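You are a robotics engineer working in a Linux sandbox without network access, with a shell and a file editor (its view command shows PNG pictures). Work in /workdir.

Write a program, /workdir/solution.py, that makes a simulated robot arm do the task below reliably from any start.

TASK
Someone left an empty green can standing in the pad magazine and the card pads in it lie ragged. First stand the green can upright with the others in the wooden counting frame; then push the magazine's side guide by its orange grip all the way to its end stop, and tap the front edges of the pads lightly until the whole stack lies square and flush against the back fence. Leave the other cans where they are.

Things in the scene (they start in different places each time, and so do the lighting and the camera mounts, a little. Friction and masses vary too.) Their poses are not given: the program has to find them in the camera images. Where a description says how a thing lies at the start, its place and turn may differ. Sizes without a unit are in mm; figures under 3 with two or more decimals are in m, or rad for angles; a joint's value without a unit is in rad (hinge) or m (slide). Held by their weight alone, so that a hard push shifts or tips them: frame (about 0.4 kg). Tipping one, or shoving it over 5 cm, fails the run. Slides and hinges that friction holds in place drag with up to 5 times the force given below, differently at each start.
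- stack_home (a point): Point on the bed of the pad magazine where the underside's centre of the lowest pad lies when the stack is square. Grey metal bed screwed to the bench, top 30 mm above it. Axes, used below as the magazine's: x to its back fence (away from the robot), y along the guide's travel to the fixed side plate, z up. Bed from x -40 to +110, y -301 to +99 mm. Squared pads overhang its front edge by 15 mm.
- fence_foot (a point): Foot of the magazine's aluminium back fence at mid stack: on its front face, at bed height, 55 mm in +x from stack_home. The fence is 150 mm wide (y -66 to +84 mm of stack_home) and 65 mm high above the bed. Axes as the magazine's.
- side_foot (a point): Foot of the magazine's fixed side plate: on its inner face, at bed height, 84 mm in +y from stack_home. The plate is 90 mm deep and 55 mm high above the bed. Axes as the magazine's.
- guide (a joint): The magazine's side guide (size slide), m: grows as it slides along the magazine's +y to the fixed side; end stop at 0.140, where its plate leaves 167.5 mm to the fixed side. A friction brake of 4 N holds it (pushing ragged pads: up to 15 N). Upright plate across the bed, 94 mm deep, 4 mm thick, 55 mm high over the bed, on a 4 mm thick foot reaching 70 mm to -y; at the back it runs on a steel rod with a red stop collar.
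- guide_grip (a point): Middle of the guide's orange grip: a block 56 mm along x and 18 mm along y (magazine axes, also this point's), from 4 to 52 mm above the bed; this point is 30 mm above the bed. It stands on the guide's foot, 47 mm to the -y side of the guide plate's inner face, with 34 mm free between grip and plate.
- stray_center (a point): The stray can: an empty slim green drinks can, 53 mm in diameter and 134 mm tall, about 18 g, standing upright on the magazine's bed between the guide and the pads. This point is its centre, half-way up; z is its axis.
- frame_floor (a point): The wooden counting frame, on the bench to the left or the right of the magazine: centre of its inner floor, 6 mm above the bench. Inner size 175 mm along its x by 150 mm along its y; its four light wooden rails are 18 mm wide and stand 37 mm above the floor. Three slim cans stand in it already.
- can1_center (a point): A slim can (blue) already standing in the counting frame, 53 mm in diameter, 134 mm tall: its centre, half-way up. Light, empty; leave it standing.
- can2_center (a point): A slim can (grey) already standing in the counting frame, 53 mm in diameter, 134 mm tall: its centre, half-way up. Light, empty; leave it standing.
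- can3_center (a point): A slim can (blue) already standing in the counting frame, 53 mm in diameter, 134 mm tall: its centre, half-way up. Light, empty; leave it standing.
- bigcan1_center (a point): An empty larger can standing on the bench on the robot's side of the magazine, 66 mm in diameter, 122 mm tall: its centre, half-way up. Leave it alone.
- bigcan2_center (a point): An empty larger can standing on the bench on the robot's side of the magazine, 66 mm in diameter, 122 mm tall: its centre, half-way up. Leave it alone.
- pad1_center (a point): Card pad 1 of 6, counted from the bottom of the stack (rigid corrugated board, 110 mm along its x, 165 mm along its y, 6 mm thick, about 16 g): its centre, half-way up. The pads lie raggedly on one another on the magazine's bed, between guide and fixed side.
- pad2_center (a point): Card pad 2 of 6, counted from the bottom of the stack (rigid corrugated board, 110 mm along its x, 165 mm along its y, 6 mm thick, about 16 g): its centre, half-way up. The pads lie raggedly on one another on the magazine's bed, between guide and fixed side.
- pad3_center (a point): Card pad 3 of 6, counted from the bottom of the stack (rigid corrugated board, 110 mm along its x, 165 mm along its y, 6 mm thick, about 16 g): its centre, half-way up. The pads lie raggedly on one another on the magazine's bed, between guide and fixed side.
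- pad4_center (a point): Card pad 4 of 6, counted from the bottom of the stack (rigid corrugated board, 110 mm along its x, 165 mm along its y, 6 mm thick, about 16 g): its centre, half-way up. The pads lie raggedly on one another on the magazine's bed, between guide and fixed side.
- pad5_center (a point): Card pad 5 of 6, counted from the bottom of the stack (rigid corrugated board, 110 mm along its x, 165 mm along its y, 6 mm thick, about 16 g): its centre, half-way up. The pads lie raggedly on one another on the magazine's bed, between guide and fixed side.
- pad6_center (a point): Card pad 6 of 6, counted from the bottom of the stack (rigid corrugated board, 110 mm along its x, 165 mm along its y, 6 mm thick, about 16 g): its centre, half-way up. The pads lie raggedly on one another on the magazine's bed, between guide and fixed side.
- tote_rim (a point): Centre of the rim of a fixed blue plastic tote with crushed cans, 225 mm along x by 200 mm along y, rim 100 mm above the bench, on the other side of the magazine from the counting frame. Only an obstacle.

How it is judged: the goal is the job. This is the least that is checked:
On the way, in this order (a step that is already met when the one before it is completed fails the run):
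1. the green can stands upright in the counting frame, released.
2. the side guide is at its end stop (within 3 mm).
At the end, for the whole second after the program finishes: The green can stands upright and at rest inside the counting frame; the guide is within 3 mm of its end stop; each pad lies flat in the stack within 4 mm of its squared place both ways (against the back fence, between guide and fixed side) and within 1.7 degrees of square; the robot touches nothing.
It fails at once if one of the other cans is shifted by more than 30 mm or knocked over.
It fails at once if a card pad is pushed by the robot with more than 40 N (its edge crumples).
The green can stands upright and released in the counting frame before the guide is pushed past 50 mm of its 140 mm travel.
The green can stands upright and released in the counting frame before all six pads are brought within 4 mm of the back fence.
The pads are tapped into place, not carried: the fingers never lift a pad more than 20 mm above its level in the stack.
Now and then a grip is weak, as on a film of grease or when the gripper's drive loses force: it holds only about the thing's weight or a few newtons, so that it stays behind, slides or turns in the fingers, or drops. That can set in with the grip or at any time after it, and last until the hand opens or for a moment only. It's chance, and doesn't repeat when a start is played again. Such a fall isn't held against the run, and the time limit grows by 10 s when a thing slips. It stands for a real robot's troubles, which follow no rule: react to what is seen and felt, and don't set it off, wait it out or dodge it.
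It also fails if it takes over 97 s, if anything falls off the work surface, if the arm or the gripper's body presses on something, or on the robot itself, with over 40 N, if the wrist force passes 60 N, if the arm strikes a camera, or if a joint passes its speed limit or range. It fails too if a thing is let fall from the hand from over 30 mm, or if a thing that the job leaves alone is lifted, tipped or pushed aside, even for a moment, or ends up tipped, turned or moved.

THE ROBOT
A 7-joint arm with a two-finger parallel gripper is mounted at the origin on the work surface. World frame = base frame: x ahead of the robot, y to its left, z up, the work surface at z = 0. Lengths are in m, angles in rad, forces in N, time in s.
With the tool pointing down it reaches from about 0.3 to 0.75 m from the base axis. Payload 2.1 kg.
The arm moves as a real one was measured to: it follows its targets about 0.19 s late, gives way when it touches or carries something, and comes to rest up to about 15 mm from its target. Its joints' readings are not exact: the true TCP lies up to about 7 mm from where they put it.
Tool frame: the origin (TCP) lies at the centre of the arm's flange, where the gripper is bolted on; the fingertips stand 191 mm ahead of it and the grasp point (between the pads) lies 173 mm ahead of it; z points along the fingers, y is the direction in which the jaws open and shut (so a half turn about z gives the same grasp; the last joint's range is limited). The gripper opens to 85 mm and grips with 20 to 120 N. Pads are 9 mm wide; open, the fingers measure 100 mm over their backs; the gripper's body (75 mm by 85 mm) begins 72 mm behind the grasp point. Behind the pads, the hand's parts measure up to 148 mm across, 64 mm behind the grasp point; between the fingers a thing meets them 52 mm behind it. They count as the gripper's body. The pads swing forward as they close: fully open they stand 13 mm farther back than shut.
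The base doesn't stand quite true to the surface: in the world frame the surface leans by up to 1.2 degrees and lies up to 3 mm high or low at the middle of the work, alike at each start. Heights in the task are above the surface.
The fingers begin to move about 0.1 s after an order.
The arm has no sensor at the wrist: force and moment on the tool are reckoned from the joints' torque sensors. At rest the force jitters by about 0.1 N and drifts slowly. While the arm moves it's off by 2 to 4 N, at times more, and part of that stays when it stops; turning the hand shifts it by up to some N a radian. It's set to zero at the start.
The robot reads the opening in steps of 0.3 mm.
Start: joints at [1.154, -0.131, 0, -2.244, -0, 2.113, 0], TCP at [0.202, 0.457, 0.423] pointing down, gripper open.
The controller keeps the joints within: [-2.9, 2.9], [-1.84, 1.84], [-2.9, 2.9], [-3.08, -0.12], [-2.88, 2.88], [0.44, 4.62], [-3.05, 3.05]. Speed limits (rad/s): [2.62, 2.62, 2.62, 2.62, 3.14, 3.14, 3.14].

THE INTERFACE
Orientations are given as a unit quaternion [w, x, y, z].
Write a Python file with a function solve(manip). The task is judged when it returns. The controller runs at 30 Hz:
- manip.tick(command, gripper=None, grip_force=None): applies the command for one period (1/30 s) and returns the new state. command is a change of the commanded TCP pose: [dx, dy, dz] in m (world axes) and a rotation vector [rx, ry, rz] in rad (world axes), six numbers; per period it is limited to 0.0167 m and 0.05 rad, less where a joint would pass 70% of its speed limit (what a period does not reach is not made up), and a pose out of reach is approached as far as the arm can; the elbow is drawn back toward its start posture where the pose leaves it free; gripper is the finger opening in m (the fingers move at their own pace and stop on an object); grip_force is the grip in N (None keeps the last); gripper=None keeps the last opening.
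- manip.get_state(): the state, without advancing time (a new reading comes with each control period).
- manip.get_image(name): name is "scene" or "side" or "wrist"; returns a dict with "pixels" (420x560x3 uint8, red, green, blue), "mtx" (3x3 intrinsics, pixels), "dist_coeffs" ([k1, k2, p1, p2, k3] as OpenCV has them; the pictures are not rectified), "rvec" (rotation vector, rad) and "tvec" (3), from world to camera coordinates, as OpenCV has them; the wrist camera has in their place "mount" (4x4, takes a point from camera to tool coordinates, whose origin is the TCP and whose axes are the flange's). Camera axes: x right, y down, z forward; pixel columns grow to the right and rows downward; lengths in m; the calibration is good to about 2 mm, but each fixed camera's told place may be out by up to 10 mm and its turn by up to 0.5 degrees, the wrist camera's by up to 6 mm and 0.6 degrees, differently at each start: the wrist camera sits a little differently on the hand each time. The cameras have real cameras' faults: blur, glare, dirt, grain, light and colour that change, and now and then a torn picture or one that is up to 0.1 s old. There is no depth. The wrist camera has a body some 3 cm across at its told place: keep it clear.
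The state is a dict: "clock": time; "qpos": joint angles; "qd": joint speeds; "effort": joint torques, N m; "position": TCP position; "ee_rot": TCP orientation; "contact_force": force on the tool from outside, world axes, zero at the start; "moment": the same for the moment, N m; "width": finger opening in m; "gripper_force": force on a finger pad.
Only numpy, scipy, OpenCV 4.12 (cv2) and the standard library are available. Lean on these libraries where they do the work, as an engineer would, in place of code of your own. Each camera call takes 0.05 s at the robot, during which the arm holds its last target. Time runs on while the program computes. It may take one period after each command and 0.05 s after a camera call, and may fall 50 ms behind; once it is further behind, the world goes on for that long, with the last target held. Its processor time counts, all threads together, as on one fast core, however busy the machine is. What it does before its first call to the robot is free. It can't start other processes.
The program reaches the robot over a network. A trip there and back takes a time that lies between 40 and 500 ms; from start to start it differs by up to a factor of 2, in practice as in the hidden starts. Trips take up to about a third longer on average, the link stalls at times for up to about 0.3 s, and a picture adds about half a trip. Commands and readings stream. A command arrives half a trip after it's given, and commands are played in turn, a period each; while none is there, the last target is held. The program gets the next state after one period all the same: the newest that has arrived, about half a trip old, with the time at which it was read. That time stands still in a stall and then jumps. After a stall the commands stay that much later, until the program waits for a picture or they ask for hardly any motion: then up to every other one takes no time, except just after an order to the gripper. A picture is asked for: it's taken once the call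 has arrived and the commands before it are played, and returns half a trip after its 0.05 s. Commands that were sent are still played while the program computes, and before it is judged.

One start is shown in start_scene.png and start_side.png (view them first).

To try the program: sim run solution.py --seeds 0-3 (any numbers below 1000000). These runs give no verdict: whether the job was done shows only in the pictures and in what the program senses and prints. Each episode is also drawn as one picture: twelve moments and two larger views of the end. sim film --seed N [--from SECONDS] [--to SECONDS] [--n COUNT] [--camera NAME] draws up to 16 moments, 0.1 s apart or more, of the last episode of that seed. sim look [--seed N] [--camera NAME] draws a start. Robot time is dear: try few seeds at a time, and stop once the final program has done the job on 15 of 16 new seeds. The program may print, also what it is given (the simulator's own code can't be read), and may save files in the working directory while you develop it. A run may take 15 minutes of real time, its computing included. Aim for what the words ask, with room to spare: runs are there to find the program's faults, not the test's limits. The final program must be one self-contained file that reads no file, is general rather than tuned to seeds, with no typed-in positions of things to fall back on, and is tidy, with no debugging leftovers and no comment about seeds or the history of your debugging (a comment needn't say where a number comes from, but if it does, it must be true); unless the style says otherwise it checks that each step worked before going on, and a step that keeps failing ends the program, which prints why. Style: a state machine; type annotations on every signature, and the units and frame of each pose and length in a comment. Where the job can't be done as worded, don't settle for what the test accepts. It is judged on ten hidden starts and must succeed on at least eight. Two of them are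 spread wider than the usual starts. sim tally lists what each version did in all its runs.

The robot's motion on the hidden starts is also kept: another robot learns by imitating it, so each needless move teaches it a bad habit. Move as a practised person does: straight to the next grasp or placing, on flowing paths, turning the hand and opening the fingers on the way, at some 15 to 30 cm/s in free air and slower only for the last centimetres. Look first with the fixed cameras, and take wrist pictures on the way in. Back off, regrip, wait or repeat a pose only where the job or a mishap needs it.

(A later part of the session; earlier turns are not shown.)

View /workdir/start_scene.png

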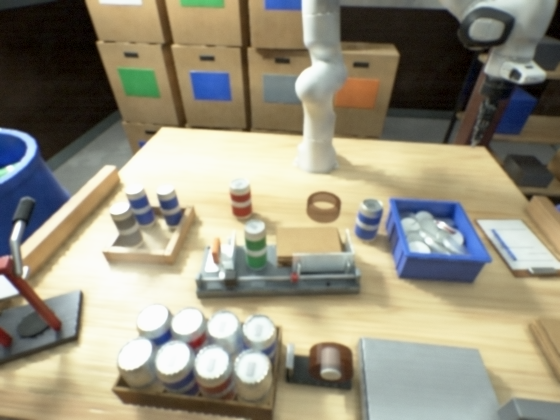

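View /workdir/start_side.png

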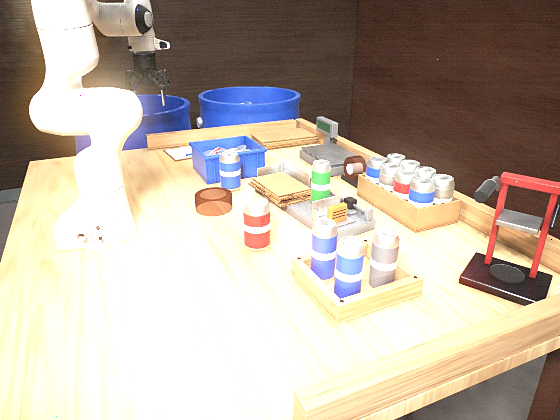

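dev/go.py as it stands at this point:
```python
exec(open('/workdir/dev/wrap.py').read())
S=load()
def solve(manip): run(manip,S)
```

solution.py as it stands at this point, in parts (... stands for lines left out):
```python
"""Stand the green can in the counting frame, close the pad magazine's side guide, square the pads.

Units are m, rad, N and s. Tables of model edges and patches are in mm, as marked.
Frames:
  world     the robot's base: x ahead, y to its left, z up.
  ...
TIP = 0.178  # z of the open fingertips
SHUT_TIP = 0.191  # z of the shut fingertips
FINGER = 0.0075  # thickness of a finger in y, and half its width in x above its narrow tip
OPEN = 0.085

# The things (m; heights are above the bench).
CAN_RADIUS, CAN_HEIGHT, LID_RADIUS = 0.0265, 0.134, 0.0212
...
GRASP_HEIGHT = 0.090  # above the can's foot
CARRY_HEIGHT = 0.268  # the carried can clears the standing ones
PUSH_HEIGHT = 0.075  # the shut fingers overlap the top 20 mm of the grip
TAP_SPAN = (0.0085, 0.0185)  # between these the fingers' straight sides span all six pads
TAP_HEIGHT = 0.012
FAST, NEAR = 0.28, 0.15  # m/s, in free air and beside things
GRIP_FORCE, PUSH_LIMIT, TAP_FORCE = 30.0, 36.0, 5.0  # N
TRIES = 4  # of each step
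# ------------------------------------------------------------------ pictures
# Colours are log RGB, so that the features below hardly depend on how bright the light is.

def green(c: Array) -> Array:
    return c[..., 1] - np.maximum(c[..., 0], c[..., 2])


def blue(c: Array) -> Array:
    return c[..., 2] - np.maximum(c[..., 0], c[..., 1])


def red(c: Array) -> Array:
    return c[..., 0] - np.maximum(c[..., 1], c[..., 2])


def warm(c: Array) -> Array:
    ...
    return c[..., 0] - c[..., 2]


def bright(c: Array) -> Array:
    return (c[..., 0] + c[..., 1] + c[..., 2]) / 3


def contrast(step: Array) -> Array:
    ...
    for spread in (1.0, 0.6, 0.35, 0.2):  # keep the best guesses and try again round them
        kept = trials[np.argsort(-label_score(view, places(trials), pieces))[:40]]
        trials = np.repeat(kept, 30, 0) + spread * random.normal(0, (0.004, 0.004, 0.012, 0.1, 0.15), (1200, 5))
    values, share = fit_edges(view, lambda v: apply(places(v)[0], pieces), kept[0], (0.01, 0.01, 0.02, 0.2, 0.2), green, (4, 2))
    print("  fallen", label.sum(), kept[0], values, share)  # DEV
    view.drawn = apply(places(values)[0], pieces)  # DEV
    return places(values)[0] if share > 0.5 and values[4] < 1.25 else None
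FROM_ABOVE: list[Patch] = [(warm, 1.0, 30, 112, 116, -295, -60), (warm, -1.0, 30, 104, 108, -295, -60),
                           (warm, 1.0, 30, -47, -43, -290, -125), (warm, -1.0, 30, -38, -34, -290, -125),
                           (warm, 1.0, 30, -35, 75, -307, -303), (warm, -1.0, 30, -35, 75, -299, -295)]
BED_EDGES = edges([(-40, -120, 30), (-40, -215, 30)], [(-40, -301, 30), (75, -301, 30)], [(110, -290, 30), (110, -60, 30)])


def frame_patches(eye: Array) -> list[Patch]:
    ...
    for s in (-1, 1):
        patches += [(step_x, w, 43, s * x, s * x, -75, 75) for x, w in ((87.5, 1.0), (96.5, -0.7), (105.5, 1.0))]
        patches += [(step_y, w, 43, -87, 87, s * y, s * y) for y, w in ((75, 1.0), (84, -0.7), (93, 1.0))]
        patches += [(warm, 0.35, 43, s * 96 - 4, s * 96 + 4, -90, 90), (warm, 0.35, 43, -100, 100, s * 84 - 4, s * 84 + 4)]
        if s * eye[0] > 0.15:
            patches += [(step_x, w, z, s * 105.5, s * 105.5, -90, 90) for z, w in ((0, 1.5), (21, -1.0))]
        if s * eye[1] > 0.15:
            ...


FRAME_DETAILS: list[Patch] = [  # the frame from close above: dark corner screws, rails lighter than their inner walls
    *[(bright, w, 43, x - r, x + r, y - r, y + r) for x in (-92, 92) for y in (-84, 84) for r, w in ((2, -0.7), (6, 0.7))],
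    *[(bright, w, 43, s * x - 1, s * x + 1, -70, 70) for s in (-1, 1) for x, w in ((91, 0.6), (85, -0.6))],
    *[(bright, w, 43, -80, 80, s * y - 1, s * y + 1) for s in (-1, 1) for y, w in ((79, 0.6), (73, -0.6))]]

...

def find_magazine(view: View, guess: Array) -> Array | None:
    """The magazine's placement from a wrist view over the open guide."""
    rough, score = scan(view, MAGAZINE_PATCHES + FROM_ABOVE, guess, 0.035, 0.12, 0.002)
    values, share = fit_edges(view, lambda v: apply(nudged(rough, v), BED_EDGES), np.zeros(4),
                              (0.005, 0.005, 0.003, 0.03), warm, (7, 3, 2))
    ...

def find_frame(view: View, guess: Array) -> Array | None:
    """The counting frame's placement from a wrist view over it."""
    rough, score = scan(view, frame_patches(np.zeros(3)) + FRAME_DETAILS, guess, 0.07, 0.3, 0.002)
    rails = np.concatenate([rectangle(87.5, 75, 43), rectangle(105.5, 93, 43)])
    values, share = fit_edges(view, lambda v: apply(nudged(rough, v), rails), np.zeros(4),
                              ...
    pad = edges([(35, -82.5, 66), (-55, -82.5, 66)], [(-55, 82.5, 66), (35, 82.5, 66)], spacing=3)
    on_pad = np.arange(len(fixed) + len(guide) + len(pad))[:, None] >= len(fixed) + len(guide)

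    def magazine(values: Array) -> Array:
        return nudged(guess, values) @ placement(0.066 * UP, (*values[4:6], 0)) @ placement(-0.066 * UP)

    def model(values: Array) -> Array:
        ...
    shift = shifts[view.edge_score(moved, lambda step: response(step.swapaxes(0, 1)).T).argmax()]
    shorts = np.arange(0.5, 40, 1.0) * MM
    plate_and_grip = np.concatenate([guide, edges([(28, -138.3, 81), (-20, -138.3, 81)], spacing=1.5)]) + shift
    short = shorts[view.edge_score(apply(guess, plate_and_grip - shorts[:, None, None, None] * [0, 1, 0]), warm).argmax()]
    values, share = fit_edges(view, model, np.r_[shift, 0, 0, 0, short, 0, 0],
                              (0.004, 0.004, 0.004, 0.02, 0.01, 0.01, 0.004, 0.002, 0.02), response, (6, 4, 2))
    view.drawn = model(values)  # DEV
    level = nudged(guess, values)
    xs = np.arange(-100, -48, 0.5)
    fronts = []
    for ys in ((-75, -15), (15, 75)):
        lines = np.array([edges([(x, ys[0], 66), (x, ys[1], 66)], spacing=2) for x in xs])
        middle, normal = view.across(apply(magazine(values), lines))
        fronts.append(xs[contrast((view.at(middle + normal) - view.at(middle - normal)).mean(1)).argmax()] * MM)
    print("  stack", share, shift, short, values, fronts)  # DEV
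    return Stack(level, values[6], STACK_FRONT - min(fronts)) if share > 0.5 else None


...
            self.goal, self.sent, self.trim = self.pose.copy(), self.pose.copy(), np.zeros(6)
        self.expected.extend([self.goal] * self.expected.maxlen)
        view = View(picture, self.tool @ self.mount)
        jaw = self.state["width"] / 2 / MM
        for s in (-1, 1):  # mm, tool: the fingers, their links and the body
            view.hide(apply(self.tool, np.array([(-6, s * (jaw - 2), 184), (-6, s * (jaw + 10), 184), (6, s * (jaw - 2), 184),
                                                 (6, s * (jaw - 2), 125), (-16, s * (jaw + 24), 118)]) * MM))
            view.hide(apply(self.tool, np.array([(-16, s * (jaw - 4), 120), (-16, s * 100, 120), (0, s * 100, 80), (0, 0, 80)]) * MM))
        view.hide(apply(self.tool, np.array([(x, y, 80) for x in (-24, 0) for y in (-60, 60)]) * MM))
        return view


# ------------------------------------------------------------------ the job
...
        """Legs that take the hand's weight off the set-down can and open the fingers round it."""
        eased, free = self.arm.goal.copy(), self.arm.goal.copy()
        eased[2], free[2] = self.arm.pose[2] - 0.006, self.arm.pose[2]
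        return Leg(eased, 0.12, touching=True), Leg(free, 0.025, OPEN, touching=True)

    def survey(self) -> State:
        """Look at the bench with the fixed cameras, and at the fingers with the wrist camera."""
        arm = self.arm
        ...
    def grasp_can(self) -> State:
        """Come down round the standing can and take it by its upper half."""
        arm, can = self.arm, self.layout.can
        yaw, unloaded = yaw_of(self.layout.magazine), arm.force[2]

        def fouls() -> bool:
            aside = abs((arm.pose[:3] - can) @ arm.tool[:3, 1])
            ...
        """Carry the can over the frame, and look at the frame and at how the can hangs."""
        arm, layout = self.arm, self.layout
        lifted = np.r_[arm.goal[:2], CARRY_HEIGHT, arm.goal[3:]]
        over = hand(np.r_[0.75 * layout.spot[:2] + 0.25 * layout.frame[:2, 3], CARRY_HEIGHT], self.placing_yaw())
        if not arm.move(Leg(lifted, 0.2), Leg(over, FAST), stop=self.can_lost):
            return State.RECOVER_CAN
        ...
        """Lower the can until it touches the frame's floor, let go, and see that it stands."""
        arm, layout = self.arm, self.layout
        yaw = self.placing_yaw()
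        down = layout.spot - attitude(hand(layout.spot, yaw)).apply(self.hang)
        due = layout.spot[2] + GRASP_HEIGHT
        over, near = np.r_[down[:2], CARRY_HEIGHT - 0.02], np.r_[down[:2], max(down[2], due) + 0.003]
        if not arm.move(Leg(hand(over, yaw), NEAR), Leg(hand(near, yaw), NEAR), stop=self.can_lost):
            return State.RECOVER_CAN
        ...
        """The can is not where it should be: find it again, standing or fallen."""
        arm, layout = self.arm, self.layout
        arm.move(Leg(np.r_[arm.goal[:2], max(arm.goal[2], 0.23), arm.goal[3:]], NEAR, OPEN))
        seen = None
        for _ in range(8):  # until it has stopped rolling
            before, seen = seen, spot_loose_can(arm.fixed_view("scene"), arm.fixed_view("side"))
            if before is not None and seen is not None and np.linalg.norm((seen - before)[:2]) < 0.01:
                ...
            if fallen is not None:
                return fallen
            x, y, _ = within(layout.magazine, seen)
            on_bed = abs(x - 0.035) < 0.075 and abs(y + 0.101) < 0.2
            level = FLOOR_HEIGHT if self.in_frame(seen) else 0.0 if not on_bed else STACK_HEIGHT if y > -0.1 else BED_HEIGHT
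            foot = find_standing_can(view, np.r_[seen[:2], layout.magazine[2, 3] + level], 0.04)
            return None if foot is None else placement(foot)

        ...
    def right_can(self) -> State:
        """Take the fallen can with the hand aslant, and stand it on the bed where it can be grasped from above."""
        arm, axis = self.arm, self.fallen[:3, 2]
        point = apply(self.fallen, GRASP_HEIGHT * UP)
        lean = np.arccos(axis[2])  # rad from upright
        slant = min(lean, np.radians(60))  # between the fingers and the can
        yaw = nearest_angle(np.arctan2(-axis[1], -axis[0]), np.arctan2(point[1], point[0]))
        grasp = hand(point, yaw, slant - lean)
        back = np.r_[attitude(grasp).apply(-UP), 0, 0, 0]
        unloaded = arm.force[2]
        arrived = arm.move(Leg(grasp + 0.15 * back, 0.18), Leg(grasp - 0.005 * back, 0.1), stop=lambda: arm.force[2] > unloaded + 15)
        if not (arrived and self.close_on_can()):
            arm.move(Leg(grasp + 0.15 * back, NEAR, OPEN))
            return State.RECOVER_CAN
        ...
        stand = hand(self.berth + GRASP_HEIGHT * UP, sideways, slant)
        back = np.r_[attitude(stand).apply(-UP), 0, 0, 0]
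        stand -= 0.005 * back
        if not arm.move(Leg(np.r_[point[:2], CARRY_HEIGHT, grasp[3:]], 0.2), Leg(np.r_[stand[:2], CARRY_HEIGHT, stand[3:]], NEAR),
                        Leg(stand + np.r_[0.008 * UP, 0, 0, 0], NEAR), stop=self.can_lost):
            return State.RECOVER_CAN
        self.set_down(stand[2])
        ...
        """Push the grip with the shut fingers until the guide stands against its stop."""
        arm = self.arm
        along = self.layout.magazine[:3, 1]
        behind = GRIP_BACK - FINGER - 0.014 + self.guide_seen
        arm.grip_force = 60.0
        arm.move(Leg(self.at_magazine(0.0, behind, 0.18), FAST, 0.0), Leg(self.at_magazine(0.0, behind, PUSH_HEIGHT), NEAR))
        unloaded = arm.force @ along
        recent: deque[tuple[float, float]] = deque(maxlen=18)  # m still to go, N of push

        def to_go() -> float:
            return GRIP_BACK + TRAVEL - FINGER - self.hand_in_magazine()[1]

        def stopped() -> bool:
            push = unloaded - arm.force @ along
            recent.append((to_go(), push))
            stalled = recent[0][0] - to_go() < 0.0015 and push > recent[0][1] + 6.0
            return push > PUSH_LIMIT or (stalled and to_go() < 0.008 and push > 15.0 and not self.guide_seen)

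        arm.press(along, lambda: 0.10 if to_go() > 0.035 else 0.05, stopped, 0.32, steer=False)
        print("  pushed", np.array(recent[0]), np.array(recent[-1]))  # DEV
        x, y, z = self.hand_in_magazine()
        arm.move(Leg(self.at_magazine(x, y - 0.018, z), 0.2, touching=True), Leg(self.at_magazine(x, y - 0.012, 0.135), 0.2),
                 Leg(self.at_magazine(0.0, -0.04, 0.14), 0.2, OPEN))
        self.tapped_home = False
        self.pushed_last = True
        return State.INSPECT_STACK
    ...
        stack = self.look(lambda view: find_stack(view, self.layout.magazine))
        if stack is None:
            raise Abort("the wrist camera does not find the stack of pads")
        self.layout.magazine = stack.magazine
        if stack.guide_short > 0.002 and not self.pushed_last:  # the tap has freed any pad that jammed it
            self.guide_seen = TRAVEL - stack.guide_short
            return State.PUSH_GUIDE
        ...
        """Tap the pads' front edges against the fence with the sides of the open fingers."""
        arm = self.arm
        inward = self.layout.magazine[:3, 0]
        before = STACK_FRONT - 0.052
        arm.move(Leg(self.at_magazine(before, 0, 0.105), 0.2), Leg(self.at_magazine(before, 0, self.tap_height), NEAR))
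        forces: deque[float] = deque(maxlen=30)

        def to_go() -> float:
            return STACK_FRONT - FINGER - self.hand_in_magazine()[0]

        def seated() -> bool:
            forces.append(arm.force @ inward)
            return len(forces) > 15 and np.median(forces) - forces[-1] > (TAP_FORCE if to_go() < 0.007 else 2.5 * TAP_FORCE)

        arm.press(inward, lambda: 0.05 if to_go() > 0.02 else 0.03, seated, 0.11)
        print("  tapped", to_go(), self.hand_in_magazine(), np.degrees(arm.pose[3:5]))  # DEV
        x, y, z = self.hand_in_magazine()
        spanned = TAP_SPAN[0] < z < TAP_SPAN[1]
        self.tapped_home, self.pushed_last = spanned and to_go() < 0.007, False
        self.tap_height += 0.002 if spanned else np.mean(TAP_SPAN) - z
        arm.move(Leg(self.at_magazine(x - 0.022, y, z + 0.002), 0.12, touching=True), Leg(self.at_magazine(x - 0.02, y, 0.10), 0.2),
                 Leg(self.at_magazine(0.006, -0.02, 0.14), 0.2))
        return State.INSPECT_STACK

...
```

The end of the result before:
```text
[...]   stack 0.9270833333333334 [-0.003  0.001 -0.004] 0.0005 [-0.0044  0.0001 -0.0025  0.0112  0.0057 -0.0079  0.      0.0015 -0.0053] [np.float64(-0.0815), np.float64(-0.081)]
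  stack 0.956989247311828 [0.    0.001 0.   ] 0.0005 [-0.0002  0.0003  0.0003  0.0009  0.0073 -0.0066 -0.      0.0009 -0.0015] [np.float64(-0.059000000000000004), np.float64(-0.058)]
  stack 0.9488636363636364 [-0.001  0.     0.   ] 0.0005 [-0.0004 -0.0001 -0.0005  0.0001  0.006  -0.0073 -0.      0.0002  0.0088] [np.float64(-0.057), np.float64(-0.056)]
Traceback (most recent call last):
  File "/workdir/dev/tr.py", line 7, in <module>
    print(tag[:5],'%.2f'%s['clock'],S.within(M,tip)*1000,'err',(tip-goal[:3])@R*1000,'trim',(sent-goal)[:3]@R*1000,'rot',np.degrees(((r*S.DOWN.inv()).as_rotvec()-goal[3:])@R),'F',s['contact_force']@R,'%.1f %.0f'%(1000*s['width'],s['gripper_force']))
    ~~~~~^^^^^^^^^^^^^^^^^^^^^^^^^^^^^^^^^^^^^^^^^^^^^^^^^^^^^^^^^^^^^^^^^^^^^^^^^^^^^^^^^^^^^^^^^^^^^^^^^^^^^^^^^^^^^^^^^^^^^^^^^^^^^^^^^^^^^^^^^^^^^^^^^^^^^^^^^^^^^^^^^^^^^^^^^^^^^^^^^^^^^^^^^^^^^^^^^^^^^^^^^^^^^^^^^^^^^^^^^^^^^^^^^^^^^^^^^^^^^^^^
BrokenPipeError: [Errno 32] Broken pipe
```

```bash
cd /workdir && python3 - <<'E'
s=open('solution.py').read()
def R(a,b):
    global s
    assert s.count(a)==1,a
    s=s.replace(a,b)
R("0.75 * layout.spot[:2] + 0.25 * layout.frame[:2, 3]","(layout.spot[:2] + layout.frame[:2, 3]) / 2")
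R("(TAP_FORCE if to_go() < 0.007 else","(TAP_FORCE if to_go() < 0.008 else")
R("spanned and to_go() < 0.007","spanned and to_go() < 0.008")
open('solution.py','w').write(s)
E
sim run dev/go.py --seeds 16-17 2>&1 | cut -c1-200
```

```text
seed 16: ran (29.32 s, 0.99 s of it while the program computed)
  peaks (forces smoothed over 0.04 s; joint_speed as a share of its limit): {'wrist_N': 30.11, 'joint_speed': 0.47}
  printed:
      0.0 s  SURVEY
      survey 0.18187785 1.0071462729281222 0.8967708695373732 [34.6 42.9 31.9  5. ] [ 0.6129 -0.0014] -5.1566201561773815 [ 0.496 -0.479] 5.156620156177446 [ 0.0208 -0.1523  0.03  ]
      0.0 s  APPROACH_CAN
      magazine 2.978897221650492 0.8842105263157894 [ 0.0035 -0.0004  0.0029 -0.0248] [-0.0011 -0.0083  0.0029]
      standing 0.22490287 0.3179772 0.8333333333333334 [-0.0008  0.0003]
      5.2 s  GRASP_CAN
      7.0 s  CARRY_CAN
      held 0.7525737948417663 0.003 0.006 0.0
      frame 2.5046213192879336 0.6175438596491228 [-0.002  -0.0003  0.0009 -0.0028] [-0.0065 -0.0167  0.    ]
        lid 0.2937924 [-0.047  -0.0425  0.006 ]
        lid 0.29238364 [-0.047   0.0435  0.006 ]
        lid 0.29144502 [ 0.053  -0.0445  0.006 ]
      spot [0.032  0.023  0.049  0.0251 0.021 ] [0.029  0.0255 0.006 ] 0.049824223
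     10.2 s  PLACE_CAN
      landed [ 0.0005  0.0006 -0.0096] -0.0035974139841839226 0.027135919349149537
      standing 0.24389273 0.17621565 0.5277777777777778 [ 0.0001 -0.0006]
      stands at [0.0293 0.0289 0.006 ]
     14.8 s  PUSH_GUIDE
      pushed [ 0.0007 14.1398] [-0.0002 26.2601]
     21.6 s  INSPECT_STACK
      stack 0.8894736842105263 [-0.004 -0.002  0.   ] 0.0005 [-0.004  -0.0018 -0.0004  0.004   0.0012 -0.0074 -0.      0.0005 -0.0206] [np.float64(-0.081), np.float64(-0.081)]
     22.0 s  TAP_PADS
      tapped 0.0034559087912146846 [-0.066   0.0013  0.0136] [0.2767 0.1127]
     27.1 s  INSPECT_STACK
      stack 0.8857142857142857 [0.    0.001 0.   ] 0.0005 [ 0.0001  0.0011 -0.0006  0.0018  0.0016 -0.0087  0.0002  0.0006  0.0081] [np.float64(-0.057), np.float64(-0.056)]
    Done: the can stands in the frame, the guide is shut and the stack is square.
    saved r020_12749
seed 17: ran (30.86 s, 0.98 s of it while the program computed)
  peaks (forces smoothed over 0.04 s; joint_speed as a share of its limit): {'wrist_N': 33.28, 'joint_speed': 0.23}
  printed:
      0.0 s  SURVEY
      survey 1.1244955 2.1429387316308066 1.6668122163522971 [28.  12.1 51.   1.6] [0.5376 0.0588] -3.4377467707849108 [0.4151 0.3737] 1.718873385392503 [ 0.0069 -0.1587  0.03  ]
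      0.0 s  APPROACH_CAN
      magazine 2.860923016611657 0.8163265306122449 [-0.0059 -0.0017  0.0008  0.0327] [ 0.0056 -0.0044  0.0008]
      standing 0.23431565 0.34988928 0.8888888888888888 [-0.0005  0.0007]
      4.7 s  GRASP_CAN
      6.5 s  CARRY_CAN
      held 0.7064011130332947 0.0015 0.003 0.0
      frame 2.814377709653178 0.6859205776173285 [-0.      0.0017 -0.0007  0.0027] [-0.0021  0.008   0.    ]
        lid 0.21742068 [-0.051   0.0415  0.006 ]
        lid 0.21398751 [ 0.021  -0.0465  0.006 ]
        lid 0.20707026 [-0.061  -0.0425  0.006 ]
      spot [0.028  0.021  0.0322 0.022  0.0642] [0.033  0.0275 0.006 ] -0.012399524
     10.7 s  PLACE_CAN
      landed [ 0.0008  0.0007 -0.0066] -0.0036076619738057703 0.022125671359527768
      standing 0.21687098 0.008984327 0.8888888888888888 [-0.0008 -0.0016]
      stands at [0.0342 0.0279 0.006 ]
     15.1 s  PUSH_GUIDE
      pushed [ 0.0042 17.7874] [ 0.0036 31.0666]
     23.3 s  INSPECT_STACK
      stack 0.9664804469273743 [-0.004  0.001 -0.002] 0.0005 [-0.0049  0.0004 -0.0005  0.005   0.0058 -0.0088  0.      0.0007 -0.022 ] [np.float64(-0.0735), np.float64(-0.07050000000000001)]
     23.7 s  TAP_PADS
      tapped 0.004278796037905208 [-0.0668  0.001   0.0131] [-0.0555  0.3618]
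     28.8 s  INSPECT_STACK
      stack 0.976878612716763 [0. 0. 0.] 0.0005 [ 0.0001  0.0003 -0.0004  0.0004  0.0058 -0.009  -0.      0.0002 -0.0045] [np.float64(-0.0575), np.float64(-0.0555)]
    Done: the can stands in the frame, the guide is shut and the stack is square.
    saved r021_17868
seed 16 drawn, picture: /workdir/pics/film_32_16.png
seed 17 drawn, picture: /workdir/pics/film_32_17.png
2 run
```

View /workdir/pics/film_32_16.png

```bash
cd /workdir && python3 dev/replay.py insp r020 r021 r018 >/dev/null; awk 'length>120 && !/# DEV/{print FILENAME":"FNR": "length}' solution.py; python3 -m pyflakes solution.py 2>&1 | head
```

View /workdir/pics/a.png

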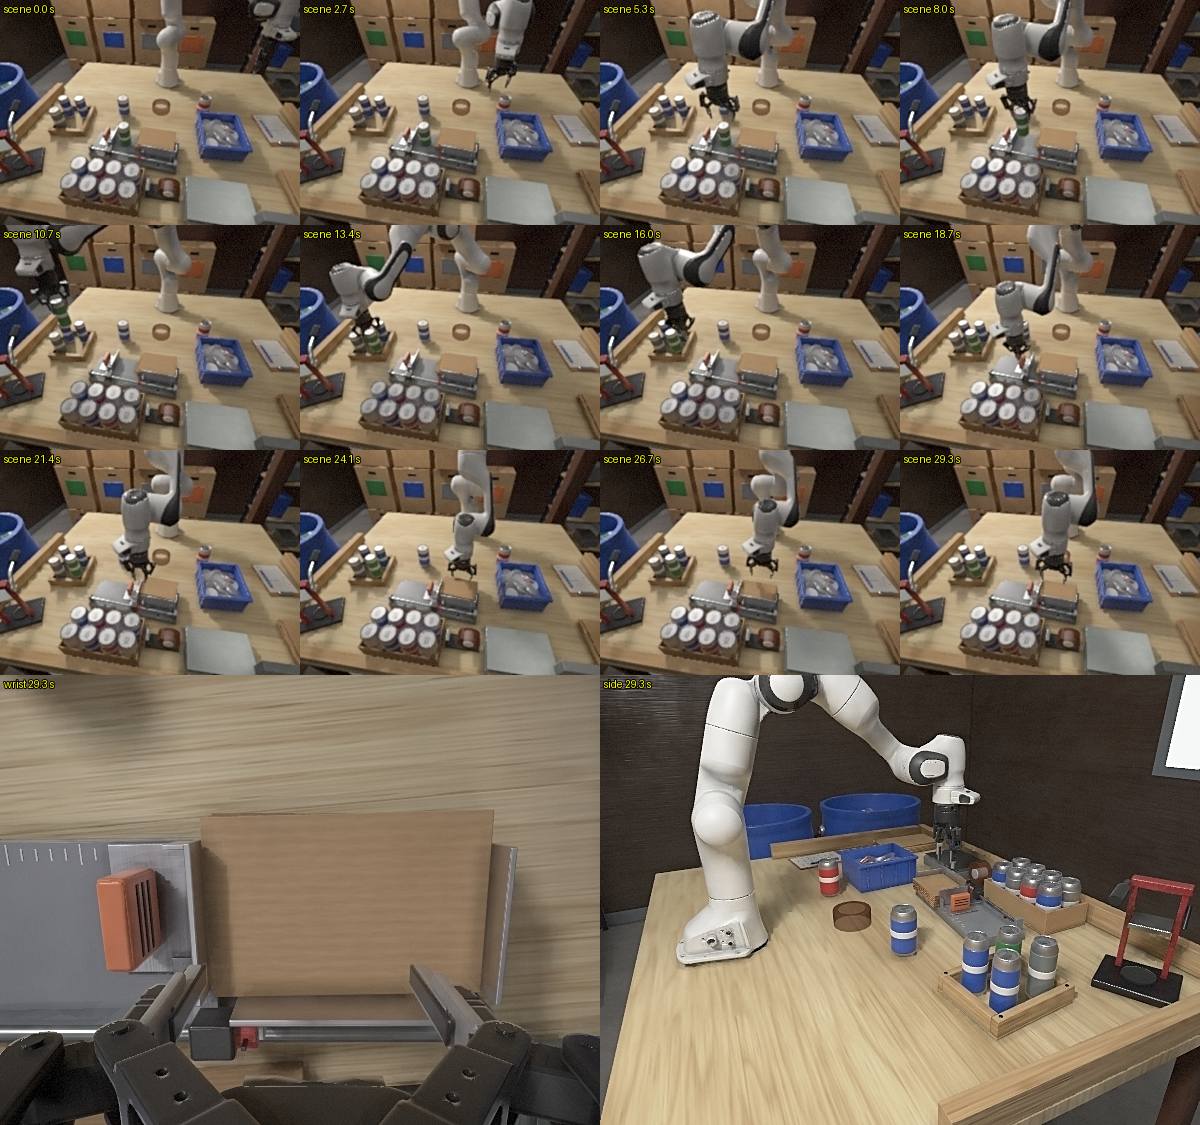

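```text
solution.py:410: 128
solution.py:425: 123
solution.py:434: 123
solution.py:443: 123
solution.py:551: 122
solution.py:679: 126
solution.py:681: 134
solution.py:900: 124
solution.py:923: 133
solution.py:932: 130
solution.py:948: 124
solution.py:964: 125
solution.py:994: 124
solution.py:1002: 132
```

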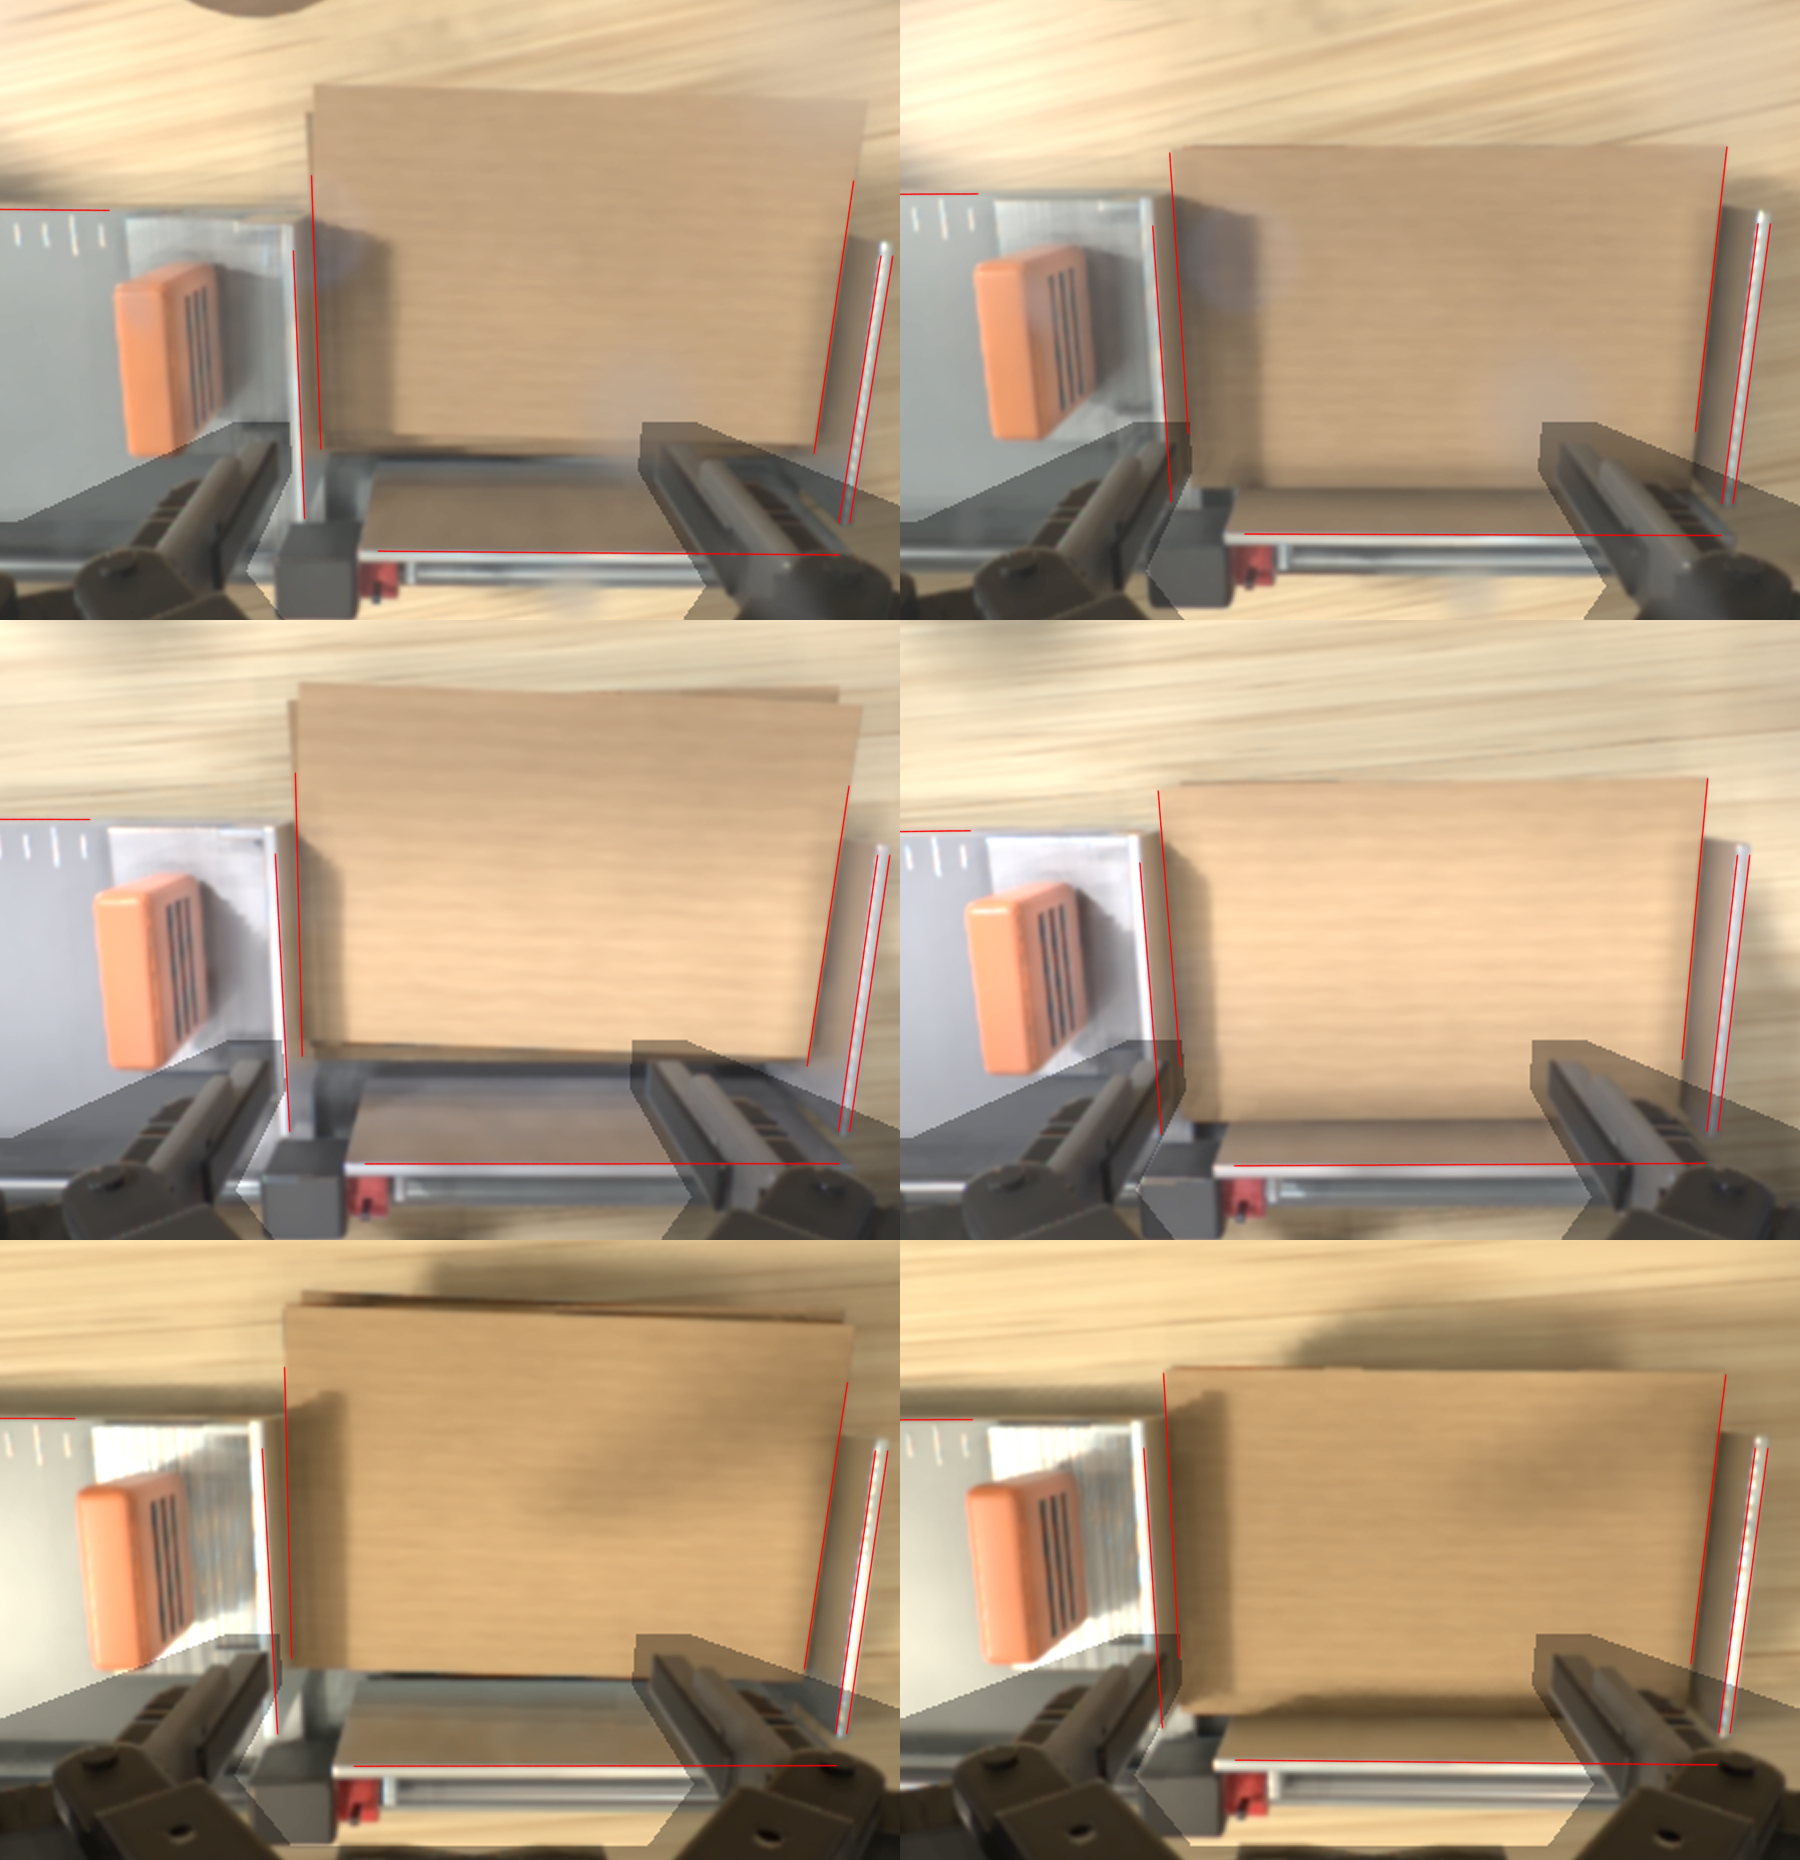

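```bash
cd /workdir && cp solution.py dev/sol_v6_dev.py && python3 - <<'E'
s=''.join(l for l in open('solution.py') if not l.rstrip().endswith('# DEV'))
def R(a,b):
    global s
    assert s.count(a)==1,a
    s=s.replace(a,b)
R("rough, score = scan(view, MAGAZINE","rough, _ = scan(view, MAGAZINE")
R("rough, score = scan(view, frame_p","rough, _ = scan(view, frame_p")
R("TAP_SPAN = (0.0085, 0.0185)  # between these the fingers' straight sides span all six pads\nTAP_HEIGHT = 0.012\n",
  "TAP_HEIGHT = 0.012  # the open fingertips hang below the bed's top, in front of it\n"
  "TAP_SPAN = (0.0085, 0.0185)  # between these heights the fingers' straight sides span all six pads\n"
  "HOME_BAND = 0.008  # a stop felt this close to where it is due counts as reached\n")
R("(TAP_FORCE if to_go() < 0.008 else 2.5 * TAP_FORCE)","enough")
R("            forces.append(arm.force @ inward)\n","            forces.append(arm.force @ inward)\n            enough = TAP_FORCE if to_go() < HOME_BAND else 2.5 * TAP_FORCE  # N\n")
R("spanned and to_go() < 0.008","spanned and to_go() < HOME_BAND")
R("stalled and to_go() < 0.008","stalled and to_go() < HOME_BAND")
R("def green(c: Array) -> Array:\n",'def green(c: Array) -> Array:\n    """High on the green can\'s label."""\n')
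R("def blue(c: Array) -> Array:\n",'def blue(c: Array) -> Array:\n    """High on the tote."""\n')
R("def red(c: Array) -> Array:\n",'def red(c: Array) -> Array:\n    """High on the orange grip and the red collar."""\n')
R("def bright(c: Array) -> Array:\n",'def bright(c: Array) -> Array:\n    """Lightness."""\n')
R("kept[0], (0.01, 0.01, 0.02, 0.2, 0.2), green, (4, 2))","kept[0],\n                              (0.01, 0.01, 0.02, 0.2, 0.2), green, (4, 2))")
R("[(-40, -301, 30), (75, -301, 30)], [(110, -290, 30), (110, -60, 30)])","[(-40, -301, 30), (75, -301, 30)],\n                  [(110, -290, 30), (110, -60, 30)])  # magazine frame")
R("s * 96 + 4, -90, 90), (warm, 0.35","s * 96 + 4, -90, 90),\n                    (warm, 0.35")
R('''    *[(bright, w, 43, x - r, x + r, y - r, y + r) for x in (-92, 92) for y in (-84, 84) for r, w in ((2, -0.7), (6, 0.7))],''',
  '''    *[(bright, w, 43, x - r, x + r, y - r, y + r)
      for x in (-92, 92) for y in (-84, 84) for r, w in ((2, -0.7), (6, 0.7))],''')
R("        return nudged(guess, values) @ placement(0.066 * UP, (*values[4:6], 0)) @ placement(-0.066 * UP)",
  "        return nudged(guess, values) @ placement(STACK_HEIGHT * UP, (*values[4:6], 0)) @ placement(-STACK_HEIGHT * UP)")
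R("    def magazine(values: Array) -> Array:\n","    # Fitted: the magazine's x, y, z (m), yaw, roll and pitch (rad); the guide's gap (m); the top pad's y (m) and yaw.\n    def magazine(values: Array) -> Array:\n")
R("    short = shorts[view.edge_score(apply(guess, plate_and_grip - shorts[:, None, None, None] * [0, 1, 0]), warm).argmax()]\n",
  "    slid = apply(guess, plate_and_grip - shorts[:, None, None, None] * [0, 1, 0])\n    short = shorts[view.edge_score(slid, warm).argmax()]\n")
R("    level = nudged(guess, values)\n    xs = np.arange(-100, -48, 0.5)\n","    xs = np.arange(-100, -48, 0.5)  # mm, magazine frame: where the front edge may lie\n")
R("Stack(level, values[6]","Stack(nudged(guess, values), values[6]")
a=s.index("        for s in (-1, 1):  # mm, tool: the fingers");b=s.index("        return view\n",a)
s=s[:a]+'''        finger = np.array([(-6, jaw - 2, 184), (-6, jaw + 10, 184), (6, jaw - 2, 184), (6, jaw - 2, 125),
                           (-16, jaw + 24, 118)])  # mm, tool, as are the next two
        link = np.array([(-16, jaw - 4, 120), (-16, 100, 120), (0, 100, 80), (0, 0, 80)])
        body = np.array([(x, y, 80) for x in (-24, 0) for y in (-60, 60)])
        for part in (finger, finger * [1, -1, 1], link, link * [1, -1, 1], body):
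            view.hide(apply(self.tool, part * MM))
'''+s[b:]
R('''            on_bed = abs(x - 0.035) < 0.075 and abs(y + 0.101) < 0.2
            level = FLOOR_HEIGHT if self.in_frame(seen) else 0.0 if not on_bed else STACK_HEIGHT if y > -0.1 else BED_HEIGHT
''','''            if abs(x - 0.035) < 0.075 and abs(y + 0.101) < 0.2:  # over the bed
                level = STACK_HEIGHT if y > -0.1 else BED_HEIGHT
            else:
                level = FLOOR_HEIGHT if self.in_frame(seen) else 0.0
''')
R("Leg(grasp - 0.005 * back, 0.1), stop=","Leg(grasp - 0.005 * back, 0.1),\n                           stop=")
R("grasp[3:]], 0.2), Leg(np.r_[stand[:2]","grasp[3:]], 0.2),\n                        Leg(np.r_[stand[:2]")
R("arm.move(Leg(self.at_magazine(0.0, behind, 0.18), FAST, 0.0), Leg(","arm.move(Leg(self.at_magazine(0.0, behind, 0.18), FAST, 0.0),\n                 Leg(")
R("0.2, touching=True), Leg(self.at_magazine(x, y - 0.012, 0.135), 0.2),\n","0.2, touching=True),\n                 Leg(self.at_magazine(x, y - 0.012, 0.135), 0.2),\n")
R("0.12, touching=True), Leg(self.at_magazine(x - 0.02, y, 0.10), 0.2),\n","0.12, touching=True),\n                 Leg(self.at_magazine(x - 0.02, y, 0.10), 0.2),\n")
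R("        arm.move(Leg(self.at_magazine(before, 0, 0.105), 0.2), Leg(self.at_magazine(before, 0, self.tap_height), NEAR))",
  "        arm.move(Leg(self.at_magazine(before, 0, 0.105), 0.2), Leg(self.at_magazine(before, 0, self.tap_height), NEAR))")
R("        self.layout.magazine = stack.magazine\n","        self.layout.magazine = stack.magazine\n"
  "        print(f\"         guide {max(stack.guide_short, 0) / MM:.1f} mm short, pads {stack.overhang / MM:.1f} mm out\")\n")
# units and frames of the locals
R("        yaw, unloaded = yaw_of(self.layout.magazine), arm.force[2]\n","        yaw, unloaded = yaw_of(self.layout.magazine), arm.force[2]  # rad, N; world\n")
R("        down = layout.spot - attitude(hand(layout.spot, yaw)).apply(self.hang)\n        due = layout.spot[2] + GRASP_HEIGHT\n",
  "        down = layout.spot - attitude(hand(layout.spot, yaw)).apply(self.hang)  # m, world: the hand at touchdown\n"
  "        due = layout.spot[2] + GRASP_HEIGHT  # m, world: its height then, if the can has not slid\n")
R("        point = apply(self.fallen, GRASP_HEIGHT * UP)\n","        point = apply(self.fallen, GRASP_HEIGHT * UP)  # m, world\n")
R("  # between the fingers and the can","  # rad between the fingers and the can")
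R("        back = np.r_[attitude(grasp).apply(-UP), 0, 0, 0]\n","        back = np.r_[attitude(grasp).apply(-UP), 0, 0, 0]  # change of hand pose per m away from the can\n")
R("- 0.014 + self.guide_seen\n","- 0.014 + self.guide_seen  # m, magazine y\n")
R("        before = STACK_FRONT - 0.052\n","        before = STACK_FRONT - 0.052  # m, magazine x: clear of the ragged pads\n")
R("        forces: deque[float] = deque(maxlen=30)\n","        forces: deque[float] = deque(maxlen=30)  # N along magazine x\n")
R("        def to_go() -> float:\n            return GRIP","        def to_go() -> float:  # m along magazine y\n            return GRIP")
R("        def to_go() -> float:\n            return STACK","        def to_go() -> float:  # m along magazine x\n            return STACK")
R("        seen = None\n","        seen = None  # m, world\n")
R("        jaw = self.state[\"width\"] / 2 / MM\n","        jaw = self.state[\"width\"] / 2 / MM  # mm, tool y of a finger's face\n")
R("OPEN = 0.085\n","OPEN = 0.085  # the widest opening\n")
R('''Units are m, rad, N and s. Tables of model edges and patches are in mm, as marked.''','''Units are m, rad, N and s. Tables of model edges and patches are in mm, in the frame of the thing they describe.''')
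open('solution.py','w').write(s)
E
awk 'length>120{print FILENAME":"FNR": "length}' solution.py; grep -n -i -E "DEV|seed|drawn" solution.py; wc -l solution.py
python3 - <<'E'
import ast
t=ast.parse(open('/workdir/solution.py').read())
names=[n.id for n in ast.walk(t) if isinstance(n,ast.Name) and isinstance(n.ctx,ast.Load)]+[n.attr for n in ast.walk(t) if isinstance(n,ast.Attribute)]
for n in ast.walk(t):
    if isinstance(n,ast.FunctionDef):
        if n.returns is None or any(a.annotation is None and a.arg!='self' for a in n.args.args+n.args.kwonlyargs): print('annot',n.name)
        if n.name not in names: print('unused def',n.name)
    if isinstance(n,ast.Name) and isinstance(n.ctx,ast.Store) and n.id not in names: print('unused',n.id)
    if isinstance(n,ast.alias) and (n.asname or n.name) not in names: print('imp',n.name)
E
sim run solution.py --seeds 20-23 2>&1 | cut -c1-200
```

```text
1016 solution.py
imp annotations
unused SHUT_TIP
unused def __init__
unused def __init__
unused def __init__
unused _
unused _
unused _
unused _
unused _
unused _
unused _
unused _
unused _
seed 20: ran (42.67 s, 1.25 s of it while the program computed)
  peaks (forces smoothed over 0.04 s; joint_speed as a share of its limit): {'wrist_N': 23.83, 'joint_speed': 0.25}
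  printed:
      0.0 s  SURVEY
      0.0 s  APPROACH_CAN
      4.8 s  GRASP_CAN
      6.6 s  CARRY_CAN
     10.9 s  PLACE_CAN
     15.1 s  PUSH_GUIDE
     22.9 s  INSPECT_STACK
             guide 0.0 mm short, pads 21.0 mm out
     23.2 s  TAP_PADS
     28.6 s  INSPECT_STACK
             guide 0.3 mm short, pads 13.5 mm out
     29.3 s  TAP_PADS
     34.5 s  INSPECT_STACK
             guide 0.0 mm short, pads 32.5 mm out
     35.5 s  TAP_PADS
     40.5 s  INSPECT_STACK
             guide 0.0 mm short, pads 1.0 mm out
    Done: the can stands in the frame, the guide is shut and the stack is square.
seed 21: ran (36.17 s, 1.07 s of it while the program computed)
  peaks (forces smoothed over 0.04 s; joint_speed as a share of its limit): {'wrist_N': 29.11, 'joint_speed': 0.24}
  printed:
      0.0 s  SURVEY
      0.0 s  APPROACH_CAN
      4.6 s  GRASP_CAN
      6.3 s  CARRY_CAN
     10.5 s  PLACE_CAN
     14.9 s  PUSH_GUIDE
     22.8 s  INSPECT_STACK
             guide 0.0 mm short, pads 14.0 mm out
     23.3 s  TAP_PADS
     28.4 s  INSPECT_STACK
             guide 0.0 mm short, pads 6.5 mm out
     29.0 s  TAP_PADS
     34.1 s  INSPECT_STACK
             guide 0.0 mm short, pads 1.0 mm out
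    Done: the can stands in the frame, the guide is shut and the stack is square.
seed 22: ran (35.03 s, 1.47 s of it while the program computed)
  peaks (forces smoothed over 0.04 s; joint_speed as a share of its limit): {'wrist_N': 37.99, 'joint_speed': 0.33}
  printed:
      0.0 s  SURVEY
      0.0 s  APPROACH_CAN
      5.2 s  GRASP_CAN
      7.2 s  CARRY_CAN
     12.7 s  CARRY_CAN
     14.2 s  PLACE_CAN
     18.4 s  PUSH_GUIDE
     26.9 s  INSPECT_STACK
             guide 0.0 mm short, pads 9.0 mm out
     27.6 s  TAP_PADS
     32.8 s  INSPECT_STACK
             guide 0.0 mm short, pads 1.5 mm out
    Done: the can stands in the frame, the guide is shut and the stack is square.
seed 23: ran (29.23 s, 0.88 s of it while the program computed)
  peaks (forces smoothed over 0.04 s; joint_speed as a share of its limit): {'wrist_N': 37.07, 'joint_speed': 0.5}
  printed:
      0.0 s  SURVEY
      0.0 s  APPROACH_CAN
      4.4 s  GRASP_CAN
      6.1 s  CARRY_CAN
      9.9 s  PLACE_CAN
     14.5 s  PUSH_GUIDE
     21.3 s  INSPECT_STACK
             guide 0.0 mm short, pads 10.5 mm out
     21.9 s  TAP_PADS
     27.1 s  INSPECT_STACK
             guide 0.0 mm short, pads 1.5 mm out
    Done: the can stands in the frame, the guide is shut and the stack is square.
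seed 20 drawn, picture: /workdir/pics/film_36_20.png
seed 21 drawn, picture: /workdir/pics/film_36_21.png
seed 22 drawn, picture: /workdir/pics/film_36_22.png
seed 23 drawn, picture: /workdir/pics/film_36_23.png
4 run
```

View /workdir/pics/film_36_20.png

```bash
cd /workdir && sim run dev/go.py --seeds 20-22 2>&1 | cut -c1-200 | grep -v -E "APPROACH|SURVEY|GRASP|INSPECT"
```

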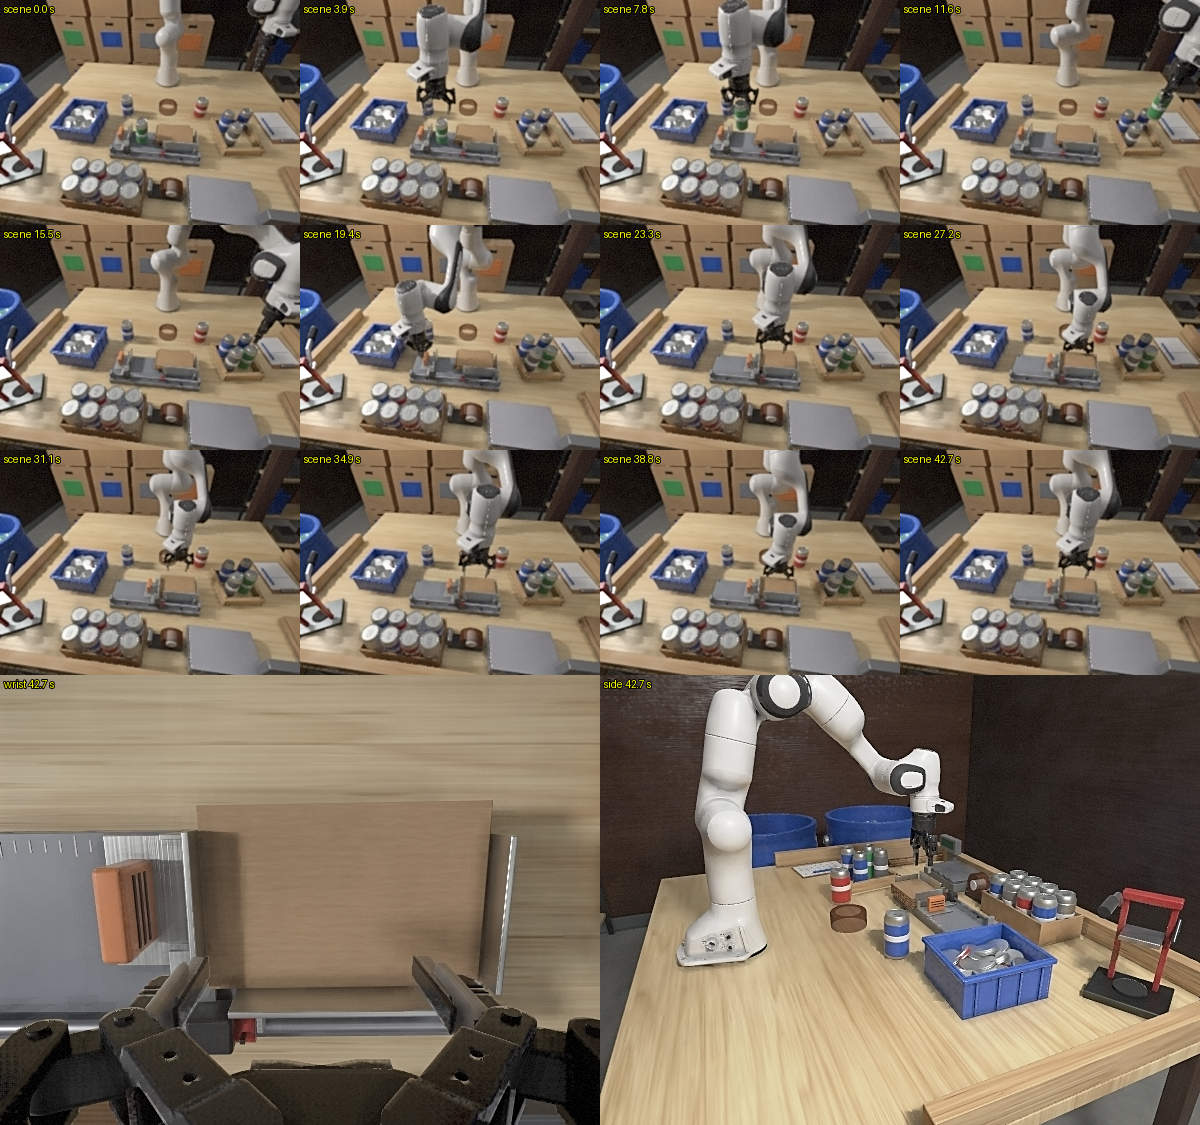

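```text
seed 20: ran (36.63 s, 1.27 s of it while the program computed)
  peaks (forces smoothed over 0.04 s; joint_speed as a share of its limit): {'wrist_N': 23.73, 'joint_speed': 0.25}
  printed:
      6.6 s  CARRY_CAN
     10.9 s  PLACE_CAN
     15.1 s  PUSH_GUIDE
             guide 0.0 mm short, pads 25.5 mm out
     23.3 s  TAP_PADS
             guide 0.3 mm short, pads 14.0 mm out
     29.4 s  TAP_PADS
             guide 0.0 mm short, pads 1.0 mm out
    Done: the can stands in the frame, the guide is shut and the stack is square.
    saved r024_12709
seed 21: ran (36.23 s, 1.37 s of it while the program computed)
  peaks (forces smoothed over 0.04 s; joint_speed as a share of its limit): {'wrist_N': 28.16, 'joint_speed': 0.24}
  printed:
      6.3 s  CARRY_CAN
     10.5 s  PLACE_CAN
     14.9 s  PUSH_GUIDE
             guide 0.0 mm short, pads 14.5 mm out
     23.3 s  TAP_PADS
             guide 0.0 mm short, pads 6.5 mm out
     28.9 s  TAP_PADS
             guide 0.1 mm short, pads 1.0 mm out
    Done: the can stands in the frame, the guide is shut and the stack is square.
    saved r023_13146
seed 22: ran (35.33 s, 1.84 s of it while the program computed)
  peaks (forces smoothed over 0.04 s; joint_speed as a share of its limit): {'wrist_N': 39.45, 'joint_speed': 0.33}
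  printed:
      7.4 s  CARRY_CAN
     13.0 s  CARRY_CAN
     14.5 s  PLACE_CAN
     18.8 s  PUSH_GUIDE
             guide 0.0 mm short, pads 8.0 mm out
     28.0 s  TAP_PADS
             guide 0.0 mm short, pads 1.0 mm out
    Done: the can stands in the frame, the guide is shut and the stack is square.
    saved r022_14360
seed 20 drawn, picture: /workdir/pics/film_39_20.png
seed 21 drawn, picture: /workdir/pics/film_39_21.png
seed 22 drawn, picture: /workdir/pics/film_39_22.png
3 run
```

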